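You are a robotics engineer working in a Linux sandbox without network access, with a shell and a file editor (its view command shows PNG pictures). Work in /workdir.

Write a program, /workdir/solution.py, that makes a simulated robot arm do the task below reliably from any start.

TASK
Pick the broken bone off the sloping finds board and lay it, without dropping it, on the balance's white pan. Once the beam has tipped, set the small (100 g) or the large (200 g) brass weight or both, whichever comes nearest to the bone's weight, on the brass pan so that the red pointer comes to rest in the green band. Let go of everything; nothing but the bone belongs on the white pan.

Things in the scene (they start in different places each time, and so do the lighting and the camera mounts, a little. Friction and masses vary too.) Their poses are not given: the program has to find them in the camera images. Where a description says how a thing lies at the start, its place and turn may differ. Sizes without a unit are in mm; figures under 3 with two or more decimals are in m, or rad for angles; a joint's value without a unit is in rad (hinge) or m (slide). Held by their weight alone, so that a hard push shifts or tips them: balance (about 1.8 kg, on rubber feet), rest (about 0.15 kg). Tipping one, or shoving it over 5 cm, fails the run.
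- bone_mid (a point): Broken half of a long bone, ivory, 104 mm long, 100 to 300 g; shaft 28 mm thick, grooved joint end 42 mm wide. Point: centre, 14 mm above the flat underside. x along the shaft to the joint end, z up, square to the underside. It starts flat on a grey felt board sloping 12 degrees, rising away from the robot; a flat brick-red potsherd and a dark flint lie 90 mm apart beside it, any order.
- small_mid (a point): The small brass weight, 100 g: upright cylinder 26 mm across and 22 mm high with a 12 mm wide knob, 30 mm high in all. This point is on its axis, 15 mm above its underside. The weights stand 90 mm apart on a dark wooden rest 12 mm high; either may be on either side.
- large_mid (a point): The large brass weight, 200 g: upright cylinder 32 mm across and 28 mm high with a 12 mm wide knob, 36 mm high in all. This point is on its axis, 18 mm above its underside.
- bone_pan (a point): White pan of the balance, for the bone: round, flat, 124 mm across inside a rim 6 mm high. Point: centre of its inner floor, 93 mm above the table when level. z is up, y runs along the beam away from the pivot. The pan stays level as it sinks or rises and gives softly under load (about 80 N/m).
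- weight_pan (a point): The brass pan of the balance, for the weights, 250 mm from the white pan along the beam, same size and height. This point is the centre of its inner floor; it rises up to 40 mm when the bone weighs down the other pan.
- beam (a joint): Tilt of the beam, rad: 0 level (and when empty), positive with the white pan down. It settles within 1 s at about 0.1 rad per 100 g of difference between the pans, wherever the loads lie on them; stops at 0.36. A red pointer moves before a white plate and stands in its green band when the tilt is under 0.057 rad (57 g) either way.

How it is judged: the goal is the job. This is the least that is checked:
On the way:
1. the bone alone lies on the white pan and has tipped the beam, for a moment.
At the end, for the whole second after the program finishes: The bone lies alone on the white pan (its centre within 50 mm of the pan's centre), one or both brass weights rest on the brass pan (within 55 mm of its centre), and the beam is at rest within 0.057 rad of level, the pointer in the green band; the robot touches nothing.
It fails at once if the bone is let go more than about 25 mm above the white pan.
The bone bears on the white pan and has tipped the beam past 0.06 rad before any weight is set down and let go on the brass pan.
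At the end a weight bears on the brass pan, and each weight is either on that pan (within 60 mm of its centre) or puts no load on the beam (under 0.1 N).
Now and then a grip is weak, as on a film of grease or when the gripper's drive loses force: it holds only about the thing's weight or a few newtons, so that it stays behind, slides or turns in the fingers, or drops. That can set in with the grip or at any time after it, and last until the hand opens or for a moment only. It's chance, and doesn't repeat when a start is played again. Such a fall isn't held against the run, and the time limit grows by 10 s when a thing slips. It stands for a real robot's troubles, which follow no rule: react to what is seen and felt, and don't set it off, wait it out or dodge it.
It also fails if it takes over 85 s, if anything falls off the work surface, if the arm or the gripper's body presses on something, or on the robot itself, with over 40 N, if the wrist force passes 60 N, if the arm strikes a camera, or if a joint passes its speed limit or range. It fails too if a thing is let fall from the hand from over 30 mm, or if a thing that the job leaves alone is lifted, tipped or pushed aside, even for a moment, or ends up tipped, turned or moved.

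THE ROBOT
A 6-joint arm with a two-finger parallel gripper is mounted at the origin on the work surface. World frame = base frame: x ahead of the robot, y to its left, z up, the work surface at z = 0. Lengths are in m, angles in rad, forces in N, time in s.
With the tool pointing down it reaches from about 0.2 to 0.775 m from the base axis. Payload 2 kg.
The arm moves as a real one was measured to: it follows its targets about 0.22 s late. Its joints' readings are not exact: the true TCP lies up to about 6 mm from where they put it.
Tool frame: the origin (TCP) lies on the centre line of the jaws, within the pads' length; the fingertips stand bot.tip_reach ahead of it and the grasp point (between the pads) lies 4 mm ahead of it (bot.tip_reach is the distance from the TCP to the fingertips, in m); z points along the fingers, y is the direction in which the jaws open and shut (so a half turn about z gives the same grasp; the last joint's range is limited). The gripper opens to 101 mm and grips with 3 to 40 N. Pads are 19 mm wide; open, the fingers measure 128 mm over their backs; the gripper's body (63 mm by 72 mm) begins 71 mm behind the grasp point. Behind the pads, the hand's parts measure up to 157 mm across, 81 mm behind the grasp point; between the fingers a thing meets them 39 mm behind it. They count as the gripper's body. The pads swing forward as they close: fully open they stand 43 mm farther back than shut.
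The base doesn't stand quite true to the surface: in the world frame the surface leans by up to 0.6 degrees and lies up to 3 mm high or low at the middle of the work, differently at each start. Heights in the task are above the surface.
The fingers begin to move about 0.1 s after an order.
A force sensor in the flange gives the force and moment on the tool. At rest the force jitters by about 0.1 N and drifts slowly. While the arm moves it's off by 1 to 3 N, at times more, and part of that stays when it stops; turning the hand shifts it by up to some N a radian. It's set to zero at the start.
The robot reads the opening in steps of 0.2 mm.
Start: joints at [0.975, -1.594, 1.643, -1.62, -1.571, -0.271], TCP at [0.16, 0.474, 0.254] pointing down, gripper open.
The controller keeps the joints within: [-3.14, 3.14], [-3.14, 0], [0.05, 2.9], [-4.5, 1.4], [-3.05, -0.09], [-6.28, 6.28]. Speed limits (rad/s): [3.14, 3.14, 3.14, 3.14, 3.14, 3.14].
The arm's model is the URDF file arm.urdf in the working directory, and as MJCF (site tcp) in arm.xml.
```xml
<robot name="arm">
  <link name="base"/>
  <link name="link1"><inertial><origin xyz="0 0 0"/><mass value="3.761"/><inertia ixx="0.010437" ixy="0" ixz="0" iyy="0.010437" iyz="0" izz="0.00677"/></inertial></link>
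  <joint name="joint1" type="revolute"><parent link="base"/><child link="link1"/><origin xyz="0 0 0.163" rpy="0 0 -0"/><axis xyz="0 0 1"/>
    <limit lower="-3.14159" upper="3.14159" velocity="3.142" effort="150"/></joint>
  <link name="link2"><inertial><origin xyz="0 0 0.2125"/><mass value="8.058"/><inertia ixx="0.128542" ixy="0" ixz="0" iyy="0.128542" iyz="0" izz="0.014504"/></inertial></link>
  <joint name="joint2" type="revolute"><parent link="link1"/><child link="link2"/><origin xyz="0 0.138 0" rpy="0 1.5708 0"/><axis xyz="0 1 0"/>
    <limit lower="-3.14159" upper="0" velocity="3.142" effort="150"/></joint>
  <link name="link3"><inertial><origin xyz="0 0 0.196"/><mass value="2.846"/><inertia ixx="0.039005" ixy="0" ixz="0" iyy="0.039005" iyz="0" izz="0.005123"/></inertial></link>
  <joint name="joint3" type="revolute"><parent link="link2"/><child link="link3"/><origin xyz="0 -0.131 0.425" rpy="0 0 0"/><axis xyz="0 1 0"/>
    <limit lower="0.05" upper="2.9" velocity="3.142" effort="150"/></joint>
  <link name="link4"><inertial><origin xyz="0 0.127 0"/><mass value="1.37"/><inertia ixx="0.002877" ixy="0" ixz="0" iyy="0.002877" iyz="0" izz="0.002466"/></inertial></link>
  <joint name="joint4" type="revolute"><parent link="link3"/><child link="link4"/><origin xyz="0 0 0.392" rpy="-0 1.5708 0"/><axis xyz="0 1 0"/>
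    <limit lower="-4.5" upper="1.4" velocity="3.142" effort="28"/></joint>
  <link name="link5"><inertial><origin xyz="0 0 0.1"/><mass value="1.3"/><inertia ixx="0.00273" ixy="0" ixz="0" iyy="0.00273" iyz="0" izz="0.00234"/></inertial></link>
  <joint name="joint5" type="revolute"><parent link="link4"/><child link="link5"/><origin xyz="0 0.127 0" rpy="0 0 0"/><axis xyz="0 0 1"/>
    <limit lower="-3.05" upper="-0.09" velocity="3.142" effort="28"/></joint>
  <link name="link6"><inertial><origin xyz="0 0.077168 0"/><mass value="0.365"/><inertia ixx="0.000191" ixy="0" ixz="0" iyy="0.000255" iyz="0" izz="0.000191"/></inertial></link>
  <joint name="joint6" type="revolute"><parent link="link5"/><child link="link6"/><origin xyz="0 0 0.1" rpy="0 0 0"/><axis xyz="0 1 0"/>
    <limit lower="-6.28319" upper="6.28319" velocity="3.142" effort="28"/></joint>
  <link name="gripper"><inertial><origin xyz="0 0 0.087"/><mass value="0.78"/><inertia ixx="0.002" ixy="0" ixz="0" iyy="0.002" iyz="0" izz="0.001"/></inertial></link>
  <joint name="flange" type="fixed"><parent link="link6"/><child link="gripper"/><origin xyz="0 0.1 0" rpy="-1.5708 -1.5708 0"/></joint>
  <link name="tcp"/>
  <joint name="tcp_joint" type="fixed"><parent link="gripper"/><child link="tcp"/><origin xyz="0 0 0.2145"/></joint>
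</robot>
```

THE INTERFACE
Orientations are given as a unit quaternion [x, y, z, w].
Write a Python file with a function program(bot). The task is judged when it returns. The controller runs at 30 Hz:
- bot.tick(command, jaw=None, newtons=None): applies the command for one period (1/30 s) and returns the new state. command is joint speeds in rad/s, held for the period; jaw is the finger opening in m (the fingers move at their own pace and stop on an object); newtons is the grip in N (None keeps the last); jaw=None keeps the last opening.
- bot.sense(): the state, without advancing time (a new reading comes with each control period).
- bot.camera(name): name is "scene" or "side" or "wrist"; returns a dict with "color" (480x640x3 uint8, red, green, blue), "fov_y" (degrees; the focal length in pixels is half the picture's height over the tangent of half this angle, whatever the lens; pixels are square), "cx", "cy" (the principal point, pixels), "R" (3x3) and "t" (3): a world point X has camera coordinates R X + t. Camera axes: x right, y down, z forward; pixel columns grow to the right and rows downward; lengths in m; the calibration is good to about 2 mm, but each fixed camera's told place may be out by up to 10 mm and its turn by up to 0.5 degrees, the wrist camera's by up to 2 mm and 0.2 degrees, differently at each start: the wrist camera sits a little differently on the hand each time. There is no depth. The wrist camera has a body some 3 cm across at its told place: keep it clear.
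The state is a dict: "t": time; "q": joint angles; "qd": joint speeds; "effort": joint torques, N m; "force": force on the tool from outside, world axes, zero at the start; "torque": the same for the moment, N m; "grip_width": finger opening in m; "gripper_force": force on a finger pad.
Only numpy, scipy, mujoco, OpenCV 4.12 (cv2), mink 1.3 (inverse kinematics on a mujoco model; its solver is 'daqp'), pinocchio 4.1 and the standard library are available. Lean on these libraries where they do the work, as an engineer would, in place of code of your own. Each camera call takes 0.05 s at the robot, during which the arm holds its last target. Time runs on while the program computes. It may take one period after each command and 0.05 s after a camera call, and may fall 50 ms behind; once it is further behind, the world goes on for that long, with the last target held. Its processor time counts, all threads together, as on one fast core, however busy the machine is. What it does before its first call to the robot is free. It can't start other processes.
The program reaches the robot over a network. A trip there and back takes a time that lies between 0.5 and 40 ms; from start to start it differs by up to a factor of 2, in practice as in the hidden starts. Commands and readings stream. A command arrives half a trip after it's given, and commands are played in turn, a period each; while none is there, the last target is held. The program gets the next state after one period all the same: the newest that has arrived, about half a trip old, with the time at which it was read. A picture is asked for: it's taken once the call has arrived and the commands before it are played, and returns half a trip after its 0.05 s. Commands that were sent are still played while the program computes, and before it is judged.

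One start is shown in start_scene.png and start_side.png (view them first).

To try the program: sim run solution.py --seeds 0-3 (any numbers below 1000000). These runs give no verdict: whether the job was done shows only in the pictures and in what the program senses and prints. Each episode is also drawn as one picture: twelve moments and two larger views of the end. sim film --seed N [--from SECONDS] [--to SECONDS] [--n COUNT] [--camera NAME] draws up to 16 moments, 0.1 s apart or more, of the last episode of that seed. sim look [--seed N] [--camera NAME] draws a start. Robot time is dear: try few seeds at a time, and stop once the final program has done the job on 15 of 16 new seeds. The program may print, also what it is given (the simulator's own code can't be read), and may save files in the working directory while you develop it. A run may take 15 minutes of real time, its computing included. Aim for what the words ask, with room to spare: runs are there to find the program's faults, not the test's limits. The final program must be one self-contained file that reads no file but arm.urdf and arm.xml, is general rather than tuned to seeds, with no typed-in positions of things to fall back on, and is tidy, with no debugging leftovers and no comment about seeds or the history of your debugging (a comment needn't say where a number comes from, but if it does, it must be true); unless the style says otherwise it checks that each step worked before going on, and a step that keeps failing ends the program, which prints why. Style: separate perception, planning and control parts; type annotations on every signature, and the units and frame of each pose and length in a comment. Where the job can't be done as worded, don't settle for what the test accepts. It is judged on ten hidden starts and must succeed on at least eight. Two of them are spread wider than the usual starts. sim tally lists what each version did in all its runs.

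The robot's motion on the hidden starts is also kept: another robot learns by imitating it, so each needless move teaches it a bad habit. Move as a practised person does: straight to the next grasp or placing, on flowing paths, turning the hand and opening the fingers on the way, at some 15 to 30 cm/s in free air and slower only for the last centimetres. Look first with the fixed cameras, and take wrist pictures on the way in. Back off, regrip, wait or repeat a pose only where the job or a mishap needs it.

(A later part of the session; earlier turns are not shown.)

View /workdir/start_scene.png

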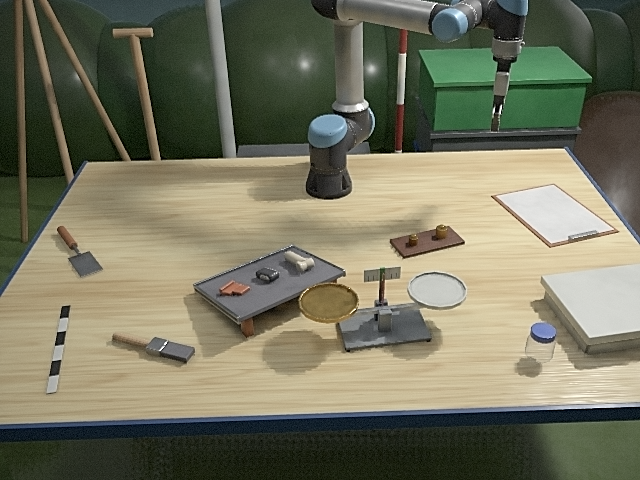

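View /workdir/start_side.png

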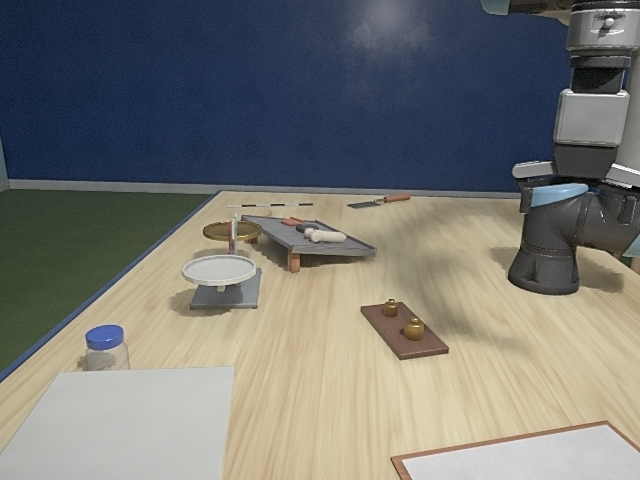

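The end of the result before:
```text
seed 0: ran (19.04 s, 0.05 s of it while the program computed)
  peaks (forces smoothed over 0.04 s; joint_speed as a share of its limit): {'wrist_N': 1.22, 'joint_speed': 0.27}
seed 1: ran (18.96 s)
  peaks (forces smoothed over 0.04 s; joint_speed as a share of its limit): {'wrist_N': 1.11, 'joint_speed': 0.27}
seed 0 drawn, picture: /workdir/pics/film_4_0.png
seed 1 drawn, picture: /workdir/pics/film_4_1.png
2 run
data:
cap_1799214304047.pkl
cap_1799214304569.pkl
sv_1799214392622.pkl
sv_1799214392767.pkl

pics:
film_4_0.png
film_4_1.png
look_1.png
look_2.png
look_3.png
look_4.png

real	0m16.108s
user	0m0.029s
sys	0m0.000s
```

```bash
cd /workdir; cat > dev/u.py <<'E'
import pickle, glob, cv2, numpy as np, mujoco
np.set_printoptions(precision=4,suppress=True,linewidth=160)
m=mujoco.MjModel.from_xml_path('/workdir/arm.xml'); d=mujoco.MjData(m)
def fk(q):
    d.qpos[:]=q; mujoco.mj_kinematics(m,d); return d.site_xpos[0].copy(), d.site_xmat[0].reshape(3,3).copy()
def load(p): return [pickle.load(open(f,'rb')) for f in sorted(glob.glob('/workdir/data/'+p+'*'))]
def sheet(ims,n,fn):
    ims=list(ims)
    while len(ims)%n: ims.append(np.zeros_like(ims[0]))
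    cv2.imwrite('/workdir/pics/'+fn,np.vstack([np.hstack(ims[i:i+n]) for i in range(0,len(ims),n)])[...,::-1])
def K(c):
    f=240/np.tan(np.radians(c['fov_y'])/2); return np.array([[f,0,c['cx']],[0,f,c['cy']],[0,0,1]])
def ray(c,u,v):
    r=c['R'].T@np.linalg.inv(K(c))@[u,v,1]; return -c['R'].T@c['t'], r/np.linalg.norm(r)
def proj(c,X):
    x=(np.atleast_2d(X)@c['R'].T+c['t'])@K(c).T; return x[:,:2]/x[:,2:]
def tri(*obs):
    A=np.zeros((3,3));b=np.zeros(3)
    for c,u,v in obs:
        o,r=ray(c,u,v);P=np.eye(3)-np.outer(r,r);A+=P;b+=P@o
    return np.linalg.solve(A,b)
def onz(c,u,v,z):
    o,r=ray(c,u,v); return o+r*(z-o[2])/r[2]
E
cat > dev/a.py <<'E'
from u import *
for i,o in enumerate(load('sv')):
    sheet([c['color'] for c in o['pics'] if c['tag']=='still'],3,f'still{i}.png')
    sheet([c['color'] for c in o['pics'] if c['tag']=='moving'],3,f'mov{i}.png')
sheet([c['color'] for c in o['pics'] if c['tag']=='jaw'][:12],4,f'jaw.png')
for q,s in o['log'][::6]: print(round(s['t'],2),(q-s['q'])*1000,s['force'],s['torque'],s['grip_width'])
E
python dev/a.py
```

View /workdir/pics/still0.png

View /workdir/pics/still1.png

View /workdir/pics/jaw.png

```text
0.19 [-0.0563 -0.0424  0.063  -0.0233  0.0072  0.0178] [ 0.0182 -0.0193 -0.0481] [-0.007  -0.0021  0.0033] 0.10087
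0.39 [-13.428   -9.9654  15.0866  -5.0879  -0.0168   5.6897] [-0.3278  0.2279  0.166 ] [0.0289 0.0234 0.0015] 0.10087
0.59 [-58.0166 -39.4765  59.6305 -20.0488  -0.0648  21.3884] [-0.5484  1.0956  0.1672] [ 0.0716  0.0542 -0.0006] 0.10087
0.79 [-118.787   -66.8199  102.0639  -35.1149   -0.0767   32.0613] [-1.3549  0.7857  0.2823] [0.0943 0.0607 0.0155] 0.10087
0.99 [-169.9374  -69.5018  113.6497  -44.0068   -0.0527   27.8671] [-1.5848 -0.5007  0.6113] [0.0435 0.0418 0.0157] 0.10087
1.19 [-182.3803  -45.2952   92.4954  -47.0713   -0.0047   17.3951] [-3.6215 -0.86   -0.8167] [-0.0148 -0.0014  0.0175] 0.10087
1.44 [-120.3008  -11.0632   45.8036  -34.8275    0.0433    9.0045] [-1.919  -0.389  -1.2107] [-0.0438  0.0023  0.002 ] 0.10087
1.64 [-72.5134  -0.1132  23.007  -22.9809   0.0553   5.9479] [-6.1041  0.5419 -0.5975] [-0.0774 -0.0397  0.0075] 0.10087
1.84 [-21.0037   0.4903   6.3939  -6.9712   0.0673   1.856 ] [-5.5321 -0.9703  1.1679] [-0.0754 -0.0229 -0.0066] 0.10087
2.04 [-3.9037  0.0823  1.1739 -1.3552  0.0193  0.356 ] [-5.7907 -0.5337  0.3732] [-0.0269  0.0057 -0.0011] 0.10087
2.24 [-0.6757  0.0103  0.2019 -0.2272  0.0073  0.068 ] [-5.5589 -0.8683 -0.1033] [-0.0156  0.0212 -0.0036] 0.10087
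2.5 [-0.0637  0.0103  0.0339 -0.0112 -0.0047  0.008 ] [-5.8861 -0.6772 -0.1696] [-0.0132  0.0218 -0.0034] 0.09702
2.7 [-0.0157 -0.0137 -0.0021 -0.0232  0.0073  0.008 ] [-6.0227 -0.5451 -0.161 ] [-0.0133  0.0272 -0.001 ] 0.08008
3.0 [-0.0037 -0.0017 -0.0021  0.0008  0.0073  0.008 ] [-6.1755 -0.5569 -0.0897] [-0.0063  0.0204 -0.0025] 0.079926
3.2 [-0.0037  0.0103 -0.0021  0.0008 -0.0047 -0.004 ] [-5.8275 -0.4456 -0.5237] [-0.0107  0.014  -0.0058] 0.064372
3.4 [-0.0037 -0.0017  0.0099  0.0008 -0.0047 -0.004 ] [-5.9835 -0.5562 -0.0359] [-0.0032  0.022  -0.0011] 0.06006
3.71 [-0.0037  0.0103 -0.0021  0.0008  0.0073  0.008 ] [-5.8861 -0.5103 -0.4821] [-0.0069  0.0187 -0.0027] 0.06006
3.91 [-0.0037 -0.0017  0.0099  0.0008 -0.0047  0.008 ] [-6.079  -0.5463 -0.0913] [-0.0081  0.028  -0.0036] 0.044968
4.11 [ 0.0083 -0.0017 -0.0021  0.0008 -0.0047  0.008 ] [-5.7642 -0.466  -0.2729] [-0.0072  0.0251  0.0064] 0.044968
4.41 [-0.0037 -0.0017 -0.0021  0.0008 -0.0047  0.008 ] [-6.0727 -0.5837 -0.2929] [-0.007   0.011   0.0031] 0.037884
4.61 [-0.0037 -0.0017 -0.0021  0.0128  0.0073  0.008 ] [-6.0832 -0.5002 -0.489 ] [-0.0062  0.0281  0.0023] 0.03003
4.92 [ 0.0083 -0.0017  0.0099  0.0008 -0.0047 -0.004 ] [-5.9054 -0.541  -0.4993] [-0.0042  0.023   0.0013] 0.03003
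5.12 [ 0.0083 -0.0017 -0.0021  0.0008 -0.0047 -0.004 ] [-5.9752 -0.5391 -0.2583] [-0.012   0.0246  0.0066] 0.0154
5.32 [-0.0037 -0.0017 -0.0021  0.0008  0.0073 -0.004 ] [-6.0351 -0.5975 -0.0939] [-0.0091  0.0217  0.0031] 0.014938
5.62 [-0.0037 -0.0017 -0.0021  0.0008  0.0073 -0.004 ] [-6.037  -0.5276 -0.3144] [-0.0124  0.0247 -0.0023] 0.014938
5.83 [ 0.0083 -0.0017 -0.0021  0.0008 -0.0047  0.008 ] [-5.9946 -0.7835 -0.132 ] [-0.0064  0.0239  0.0022] 0.0
6.03 [-0.0037 -0.0017  0.0099  0.0008 -0.0047  0.008 ] [-6.1938 -0.5922 -0.4893] [-0.0119  0.0254  0.0093] -0.0
6.33 [-0.0037 -0.0017 -0.0021 -0.0112  0.0073  0.008 ] [-6.0015 -0.5566 -0.2405] [-0.0155  0.0285 -0.0075] 0.007084
6.53 [ 0.0083 -0.0017 -0.0021  0.0008 -0.0047 -0.004 ] [-6.0573 -0.7485 -0.1778] [-0.0103  0.0356  0.0001] 0.032494
6.83 [-0.0247  0.0004 -0.0291  0.0256  0.0073  0.022 ] [-6.23   -0.6435  0.0365] [-0.0161  0.0454 -0.0012] 0.071764
7.03 [-5.415   0.5932 -7.0072  6.2789 -0.0047  3.6311] [-5.8778 -0.5825 -0.4087] [0.0014 0.0411 0.0057] 0.094094
7.23 [-22.0714   3.4087 -29.609   26.0172  -0.0167  15.4548] [-6.1471 -1.2992 -0.9848] [ 0.0106  0.0457 -0.0067] 0.10087
7.43 [-40.261   10.029  -58.4652  48.2049  -0.0287  31.0208] [-6.4095 -0.5716 -0.2592] [0.0106 0.0683 0.0005] 0.10087
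7.63 [-49.6972  19.2186 -80.8489  61.4708  -0.0167  43.7494] [-7.195  -1.0246 -0.3508] [ 0.0062  0.0405 -0.0138] 0.10087
7.83 [-46.8508  25.5773 -86.3921  60.8352  -0.0047  47.5352] [-8.6303  0.5414  1.131 ] [-0.0126  0.0269 -0.0219] 0.10087
8.08 [-28.3062  20.0703 -59.0661  39.1481   0.0073  32.9081] [-8.3594  0.138   0.2987] [-0.0182  0.0239 -0.0189] 0.10087
8.28 [-16.5322  13.2846 -36.87    23.7376   0.0193  20.6073] [-8.9449  0.1752  0.7136] [-0.031   0.0017 -0.0411] 0.10087
8.48 [ -4.7404   4.0433 -10.8617   7.0546   0.0193   6.1593] [-7.984   0.4192 -0.3194] [-0.0307  0.0056 -0.0354] 0.10087
8.68 [-0.8764  0.7433 -2.0537  1.3666  0.0073  1.1913] [-8.5553  0.1899 -0.2455] [-0.0166  0.0233 -0.0384] 0.10087
8.88 [-0.1444  0.1193 -0.3497  0.2386  0.0073  0.2073] [-8.7447  0.2636  0.0372] [-0.0042  0.0351 -0.0361] 0.10087
9.13 [ 0.8984  4.3326 -2.9233 -1.4131 -0.0047  0.9621] [-8.825   0.3003 -0.0412] [-0.0072  0.0401 -0.0355] 0.10087
9.33 [  6.4198  30.7654 -21.1491  -9.5481   0.0073   6.4355] [-9.0536  0.1751  0.3076] [-0.0212  0.0754 -0.0421] 0.10087
9.53 [ 13.4244  70.024  -51.7078 -18.032    0.0073  13.44  ] [-9.7304  0.2689 -0.0301] [-0.0377  0.0968 -0.0341] 0.10087
9.73 [ 17.095  101.0441 -83.1755 -17.6205   0.0073  17.1107] [-8.3349 -0.3136  0.5843] [-0.0289  0.0761 -0.0377] 0.10087
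9.93 [  16.1775  110.412  -102.1072   -8.2128    0.0073   16.1932] [-8.2091 -0.0005 -0.4377] [-0.0199  0.0465 -0.0452] 0.10087
10.19 [  9.0128  70.6083 -73.0467   2.1944  -0.0167   9.0044] [-7.6265  1.1147  1.1889] [ 0.0115 -0.0696 -0.0288] 0.10087
10.39 [  6.1607  53.563  -58.9412   5.2541  -0.0047   6.1763] [-8.0958 -0.1531  0.1385] [-0.0007 -0.0052 -0.044 ] 0.10087
10.59 [  2.307   20.4222 -23.254    2.6238  -0.0047   2.2987] [-7.526   0.0342 -0.3469] [ 0.0112 -0.0212 -0.0387] 0.10087
10.79 [ 0.4753  4.0832 -4.7855  0.6023 -0.0047  0.479 ] [-8.3404  0.1257  0.2892] [-0.0085  0.0085 -0.0436] 0.10087
10.99 [ 0.0793  0.6872 -0.8375  0.0983 -0.0047  0.095 ] [-7.966  -0.0806  0.0226] [-0.0108  0.0238 -0.041 ] 0.10087
11.24 [-0.8134 -0.3146  0.4377 -0.1152  0.0073 -0.7978] [-8.2135  0.18   -0.1974] [-0.0014  0.0329 -0.034 ] 0.10087
11.44 [-15.655   -7.392    9.7156  -2.3276  -0.0407 -15.5433] [-8.2335 -0.2058 -0.2077] [ 0.0415  0.0259 -0.0385] 0.10087
11.64 [-46.3555 -19.547   25.3609  -5.9017  -0.0647 -46.0278] [-8.4721  0.0907  0.131 ] [ 0.0764  0.0218 -0.0334] 0.10087
11.84 [-77.2376 -25.7784  33.0264  -7.2636  -0.0647 -76.85  ] [-8.5053  0.1427  1.5002] [ 0.0662  0.0319 -0.053 ] 0.10087
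12.04 [-93.2686 -20.8609  26.3521  -5.4824  -0.0287 -93.0249] [-7.1962  0.7513 -0.0052] [ 0.0144  0.0296 -0.0348] 0.10087
12.24 [-86.6601  -9.8557  12.3646  -2.4878   0.0193 -86.6684] [-8.368   0.7169  0.9446] [-0.0305  0.0239 -0.0368] 0.10087
12.49 [-52.9803  -0.8464   1.0866  -0.219    0.0192 -53.1806] [-9.1714  0.2373  0.9128] [-0.0481  0.0283 -0.0331] 0.10087
12.69 [-25.5834   0.6968  -0.8892   0.1897   0.0552 -25.8677] [-8.8307 -0.0277  0.8215] [-0.0905  0.0274 -0.0351] 0.10087
12.89 [-5.89    0.1945 -0.2818  0.0606  0.0432 -6.1623] [-7.6928  0.0783 -0.0681] [-0.0508  0.0269 -0.0225] 0.10087
13.09 [-1.042   0.0265 -0.0538  0.0126  0.0072 -1.1223] [-7.9915  0.5782 -0.0391] [-0.0269  0.0242 -0.0404] 0.10087
13.35 [-0.1461 -0.0159  0.0216 -0.0084  0.0072 -0.1424] [-8.0554  0.3495  0.2514] [-0.0151  0.0194 -0.0358] 0.10087
13.55 [-10.4093  -4.6814   6.9608  -2.258   -0.0168 -10.3456] [-7.9618  0.6365  0.3429] [ 0.0175  0.0121 -0.027 ] 0.10087
13.75 [-43.6616 -17.7731  26.4601  -8.7615  -0.0649 -43.358 ] [-7.0763  0.7089  0.2545] [ 0.064  -0.0082 -0.0349] 0.10087
13.95 [-84.3902 -26.9911  41.6082 -14.5713  -0.065  -83.9426] [-8.6944  1.4847 -0.0873] [ 0.0673 -0.0097 -0.0378] 0.10087
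14.15 [-112.0054  -22.368    38.4709  -16.0447   -0.0532 -111.6538] [-6.4695  0.5482  0.765 ] [ 0.0355  0.0112 -0.034 ] 0.10087
14.35 [-112.653    -7.7953   21.3165  -13.4746   -0.0054 -112.5414] [-8.3572  0.1193  0.6865] [-0.0251  0.0186 -0.0282] 0.10087
14.6 [-71.375    4.1348   3.0191  -7.2031   0.0545 -71.7793] [-7.4164  0.9463 -0.7895] [-0.0441  0.0388 -0.0303] 0.10087
14.8 [-42.5639   5.4983  -1.7123  -3.8352   0.0544 -42.8363] [-7.5888 -0.3937 -0.0521] [-0.0949  0.0548 -0.0275] 0.10087
15.0 [-12.2375   1.822   -0.8341  -1.0731   0.0544 -12.6058] [-7.7286 -1.0475  0.5353] [-0.0933  0.0502 -0.0427] 0.10087
15.2 [-2.2415  0.334  -0.1741 -0.1971  0.0184 -2.4058] [-8.2144 -0.3392 -0.3577] [-0.0523  0.0348 -0.0432] 0.10087
15.4 [-0.3815  0.058  -0.0301 -0.0291  0.0064 -0.4138] [-7.9368  0.183  -0.1768] [-0.0373  0.0267 -0.0326] 0.10087
15.65 [-1.1019 -0.49    1.0394 -0.5626  0.0064  6.242 ] [-8.1282  0.0882 -0.3454] [-0.0278  0.0308 -0.0398] 0.10087
15.85 [-7.5916 -3.4016  7.401  -3.9768 -0.0175 45.3109] [-8.4922  0.3989  0.0493] [-0.0132  0.0226 -0.0308] 0.10087
16.05 [-17.4246  -7.4579  16.5092  -9.0049  -0.0173 103.5105] [-8.8351  0.3066 -0.3086] [-0.0134  0.0072 -0.0378] 0.10087
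16.25 [-25.5639 -10.1597  23.1274 -12.9339  -0.017  150.4699] [-9.394   1.788  -0.6507] [-0.008   0.0217 -0.0629] 0.10087
16.45 [-28.2996 -10.2306  24.2415 -14.0016   0.0072 164.9318] [-9.6445  2.6511 -0.2359] [-0.0096  0.0447 -0.0671] 0.10087
16.71 [-18.2006  -5.9496  14.7323  -8.8699   0.0313 105.6941] [-10.9847   3.2833  -0.0749] [-0.0358  0.059  -0.0969] 0.10087
16.91 [-13.7631  -4.1537  10.7797  -6.5934   0.0073  79.1556] [-10.3614   3.6485  -0.2707] [-0.0098  0.0471 -0.1123] 0.10087
17.11 [-5.2574 -1.5618  4.0483 -2.5259  0.0073 30.4922] [-11.1668   4.8185   0.0001] [-0.0124  0.0556 -0.1238] 0.10087
17.31 [-1.0438 -0.3167  0.8281 -0.5268  0.0073  6.3238] [-10.8663   4.8449  -0.259 ] [-0.008   0.0489 -0.1225] 0.10087
17.51 [-0.1798 -0.0527  0.1441 -0.0948 -0.0047  1.1278] [-10.87     4.9637  -0.2555] [-0.0035  0.0331 -0.127 ] 0.10087
```

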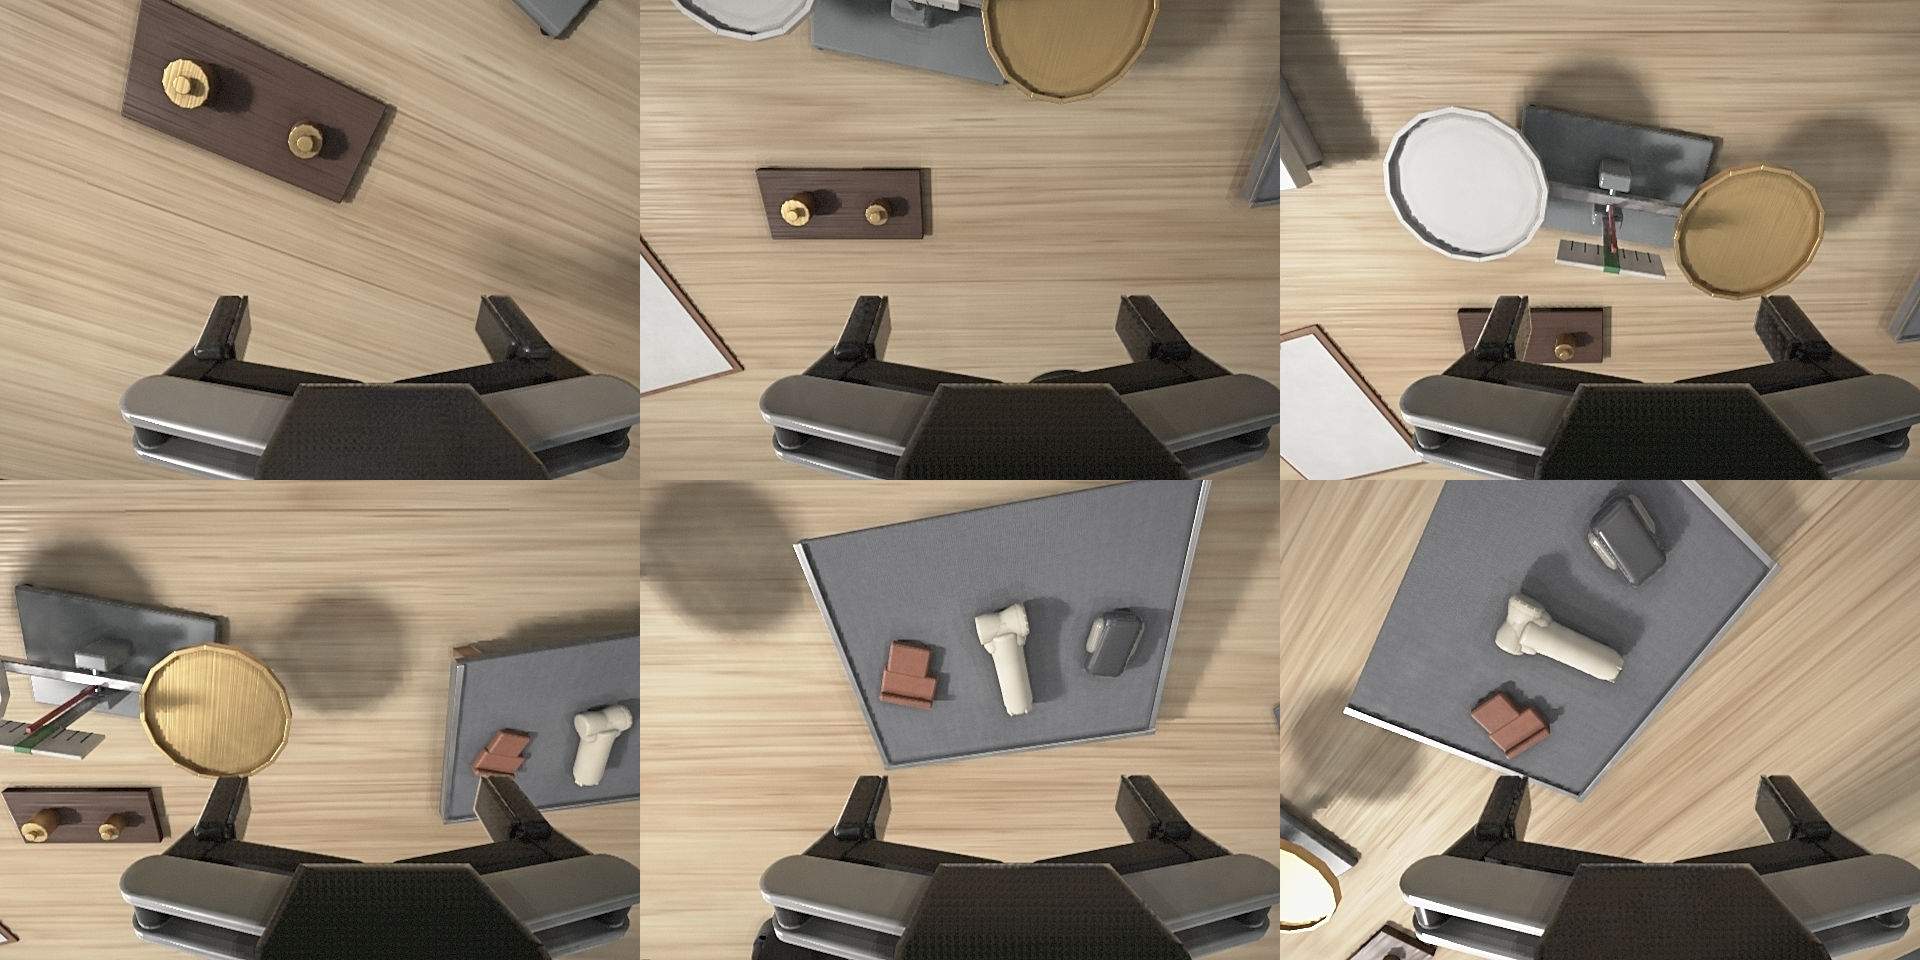

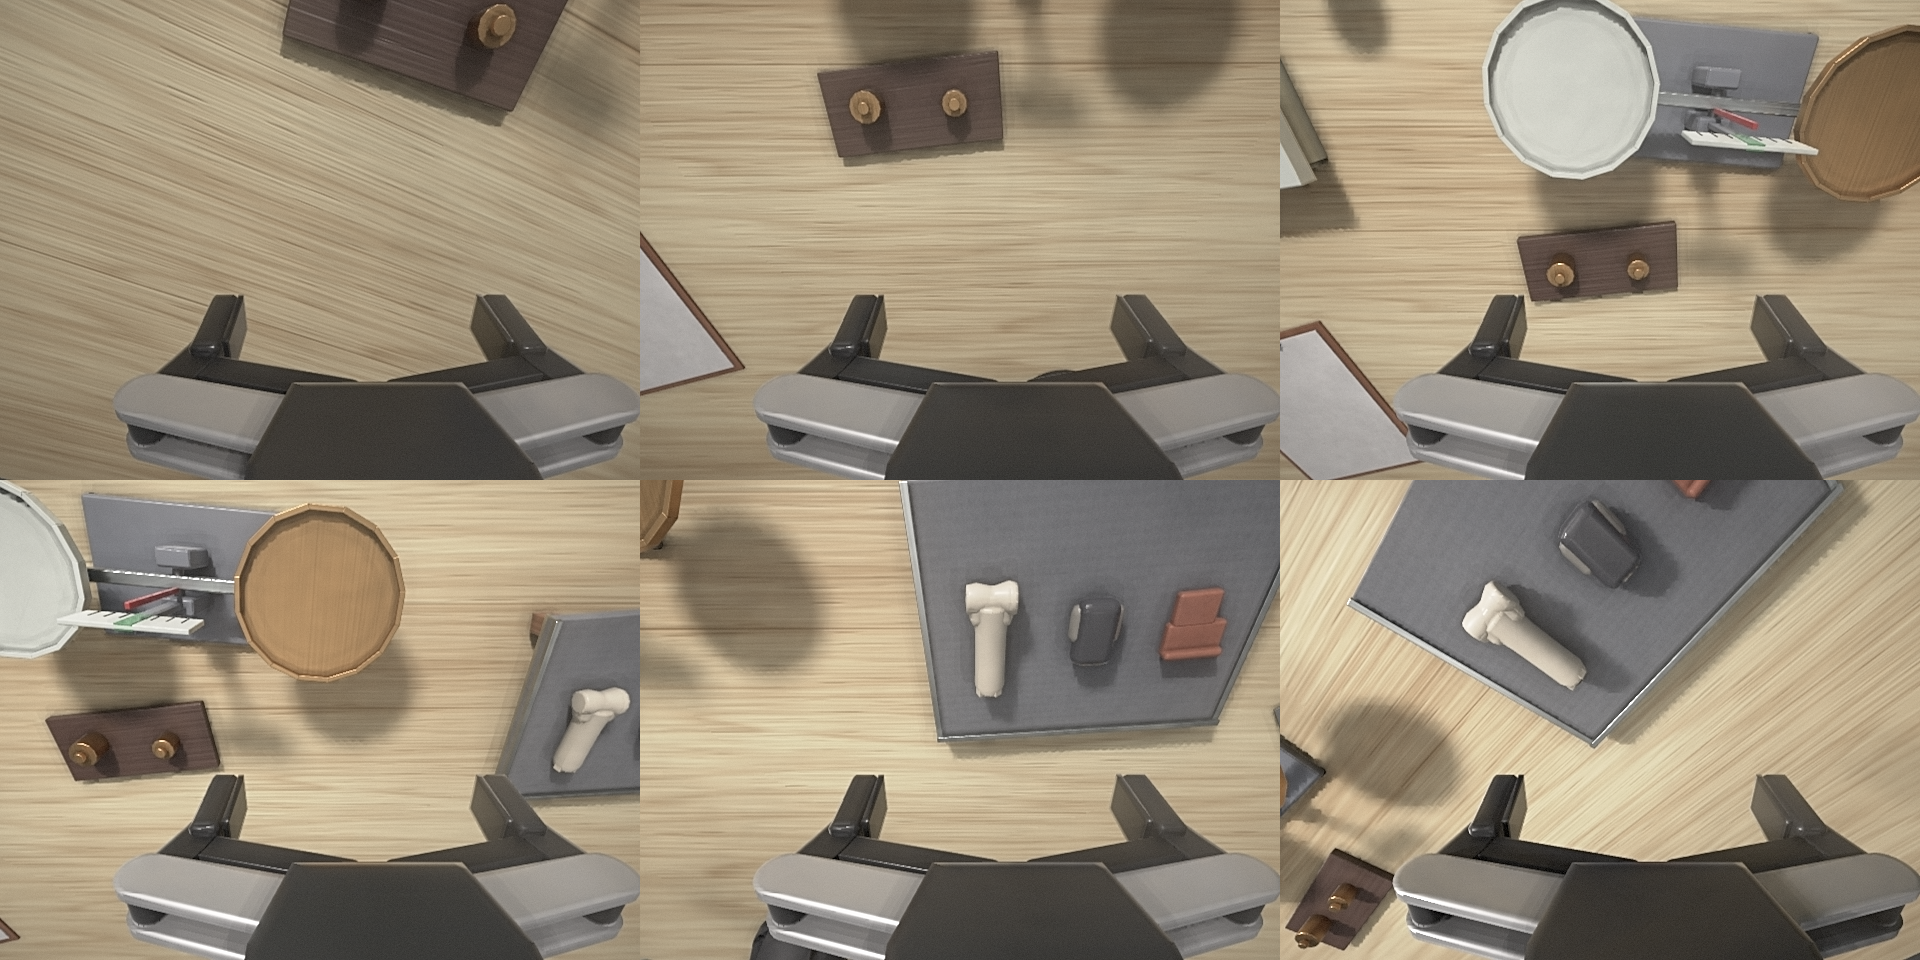

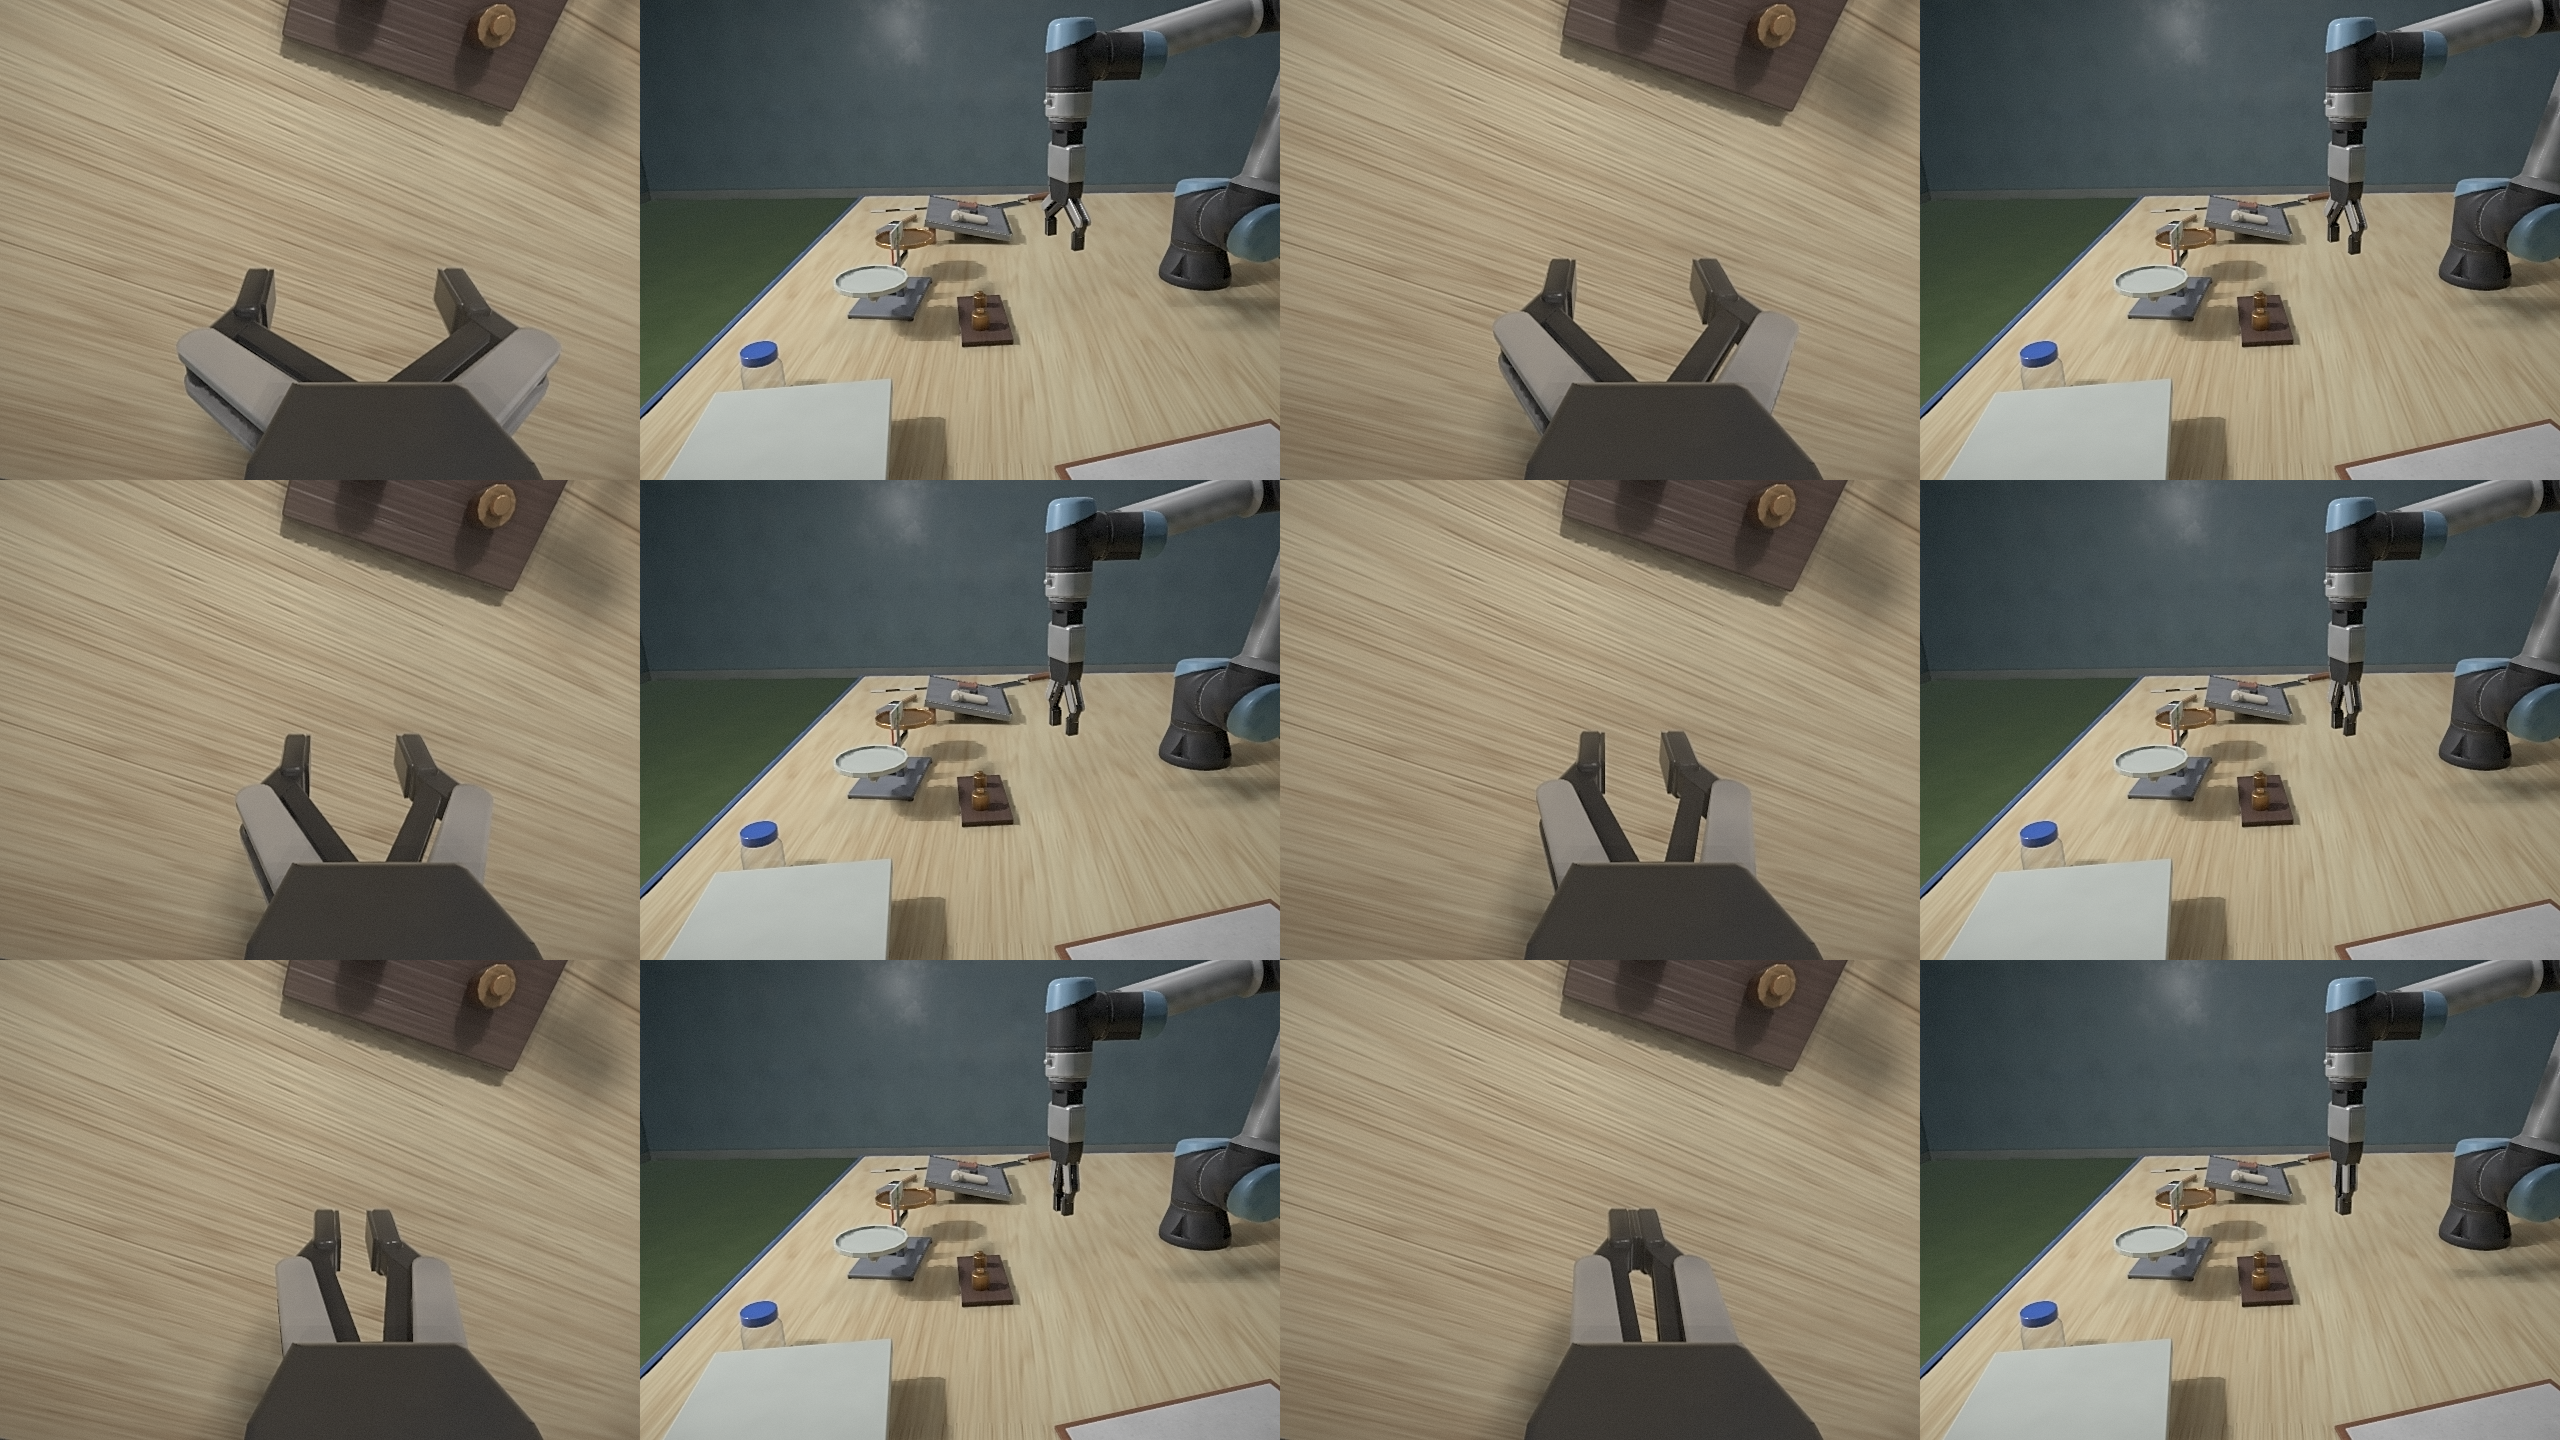

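```bash
cd /workdir; cat > dev/a.py <<'E'
from u import *
O=load('sv')
ims=[]
for o in O:
    sc,sd=o['pics'][:2]
    ims+=[cv2.resize(sc['color'][200:360,80:480],None,fx=3,fy=3,interpolation=cv2.INTER_CUBIC),cv2.resize(sd['color'][190:350,100:500],None,fx=3,fy=3,interpolation=cv2.INTER_CUBIC)]
sheet(ims,2,'z.png')
for o in O:
  for c in o['pics']:
    if c['tag']=='moving':
        p,R=fk(c['s']['q']); C=-c['R'].T@c['t']; print(R.T@(C-p), c['s']['t'])
# fingertips: near outer top edge row vs opening
c=[c for c in O[1]['pics'] if c['tag']=='jaw' and c['name']=='wrist']+[O[1]['pics'][2]]
for k in c:
    g=k['color'].astype(int).sum(2)<260; g[:200]=0
    v=np.nonzero(g[:,180:560].sum(1)>8)[0][0]-.5
    p,R=fk(k['s']['q']); o,r=ray(k,360,v); o=R.T@(o-p); r=R.T@r
    print(k['s']['grip_width'],v,o+r*(0.0095-o[0])/r[0])
E
python dev/a.py
```

View /workdir/pics/mov0.png

View /workdir/pics/z.png

```text
[ 0.0995 -0.0371 -0.1591] 1.3167
[ 0.0941 -0.023  -0.1481] 7.975
[ 0.0891 -0.0139 -0.1557] 10.15
[ 0.0987 -0.0288 -0.154 ] 12.325
[ 0.1041 -0.0298 -0.1551] 14.5
[ 0.0992 -0.0251 -0.1553] 16.675
[ 0.0996 -0.0372 -0.1591] 1.3083
[ 0.0941 -0.023  -0.1481] 7.95
[ 0.0891 -0.0139 -0.1557] 10.125
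[ 0.0987 -0.0289 -0.154 ] 12.2917
[ 0.1041 -0.0299 -0.1551] 14.4667
[ 0.0992 -0.0251 -0.1553] 16.6417
0.079926 268.5 [ 0.0095  0.0015 -0.0044]
0.06006 258.5 [0.0095 0.0025 0.0055]
0.044968 254.5 [0.0095 0.0029 0.0097]
0.03003 251.5 [0.0095 0.0032 0.0131]
0.014938 249.5 [0.0095 0.0034 0.0153]
-0.0 248.5 [0.0095 0.0035 0.0165]
0.061138 256.5 [0.0095 0.0027 0.0076]
0.10087 294.5 [ 0.0095 -0.0005 -0.0261]
```

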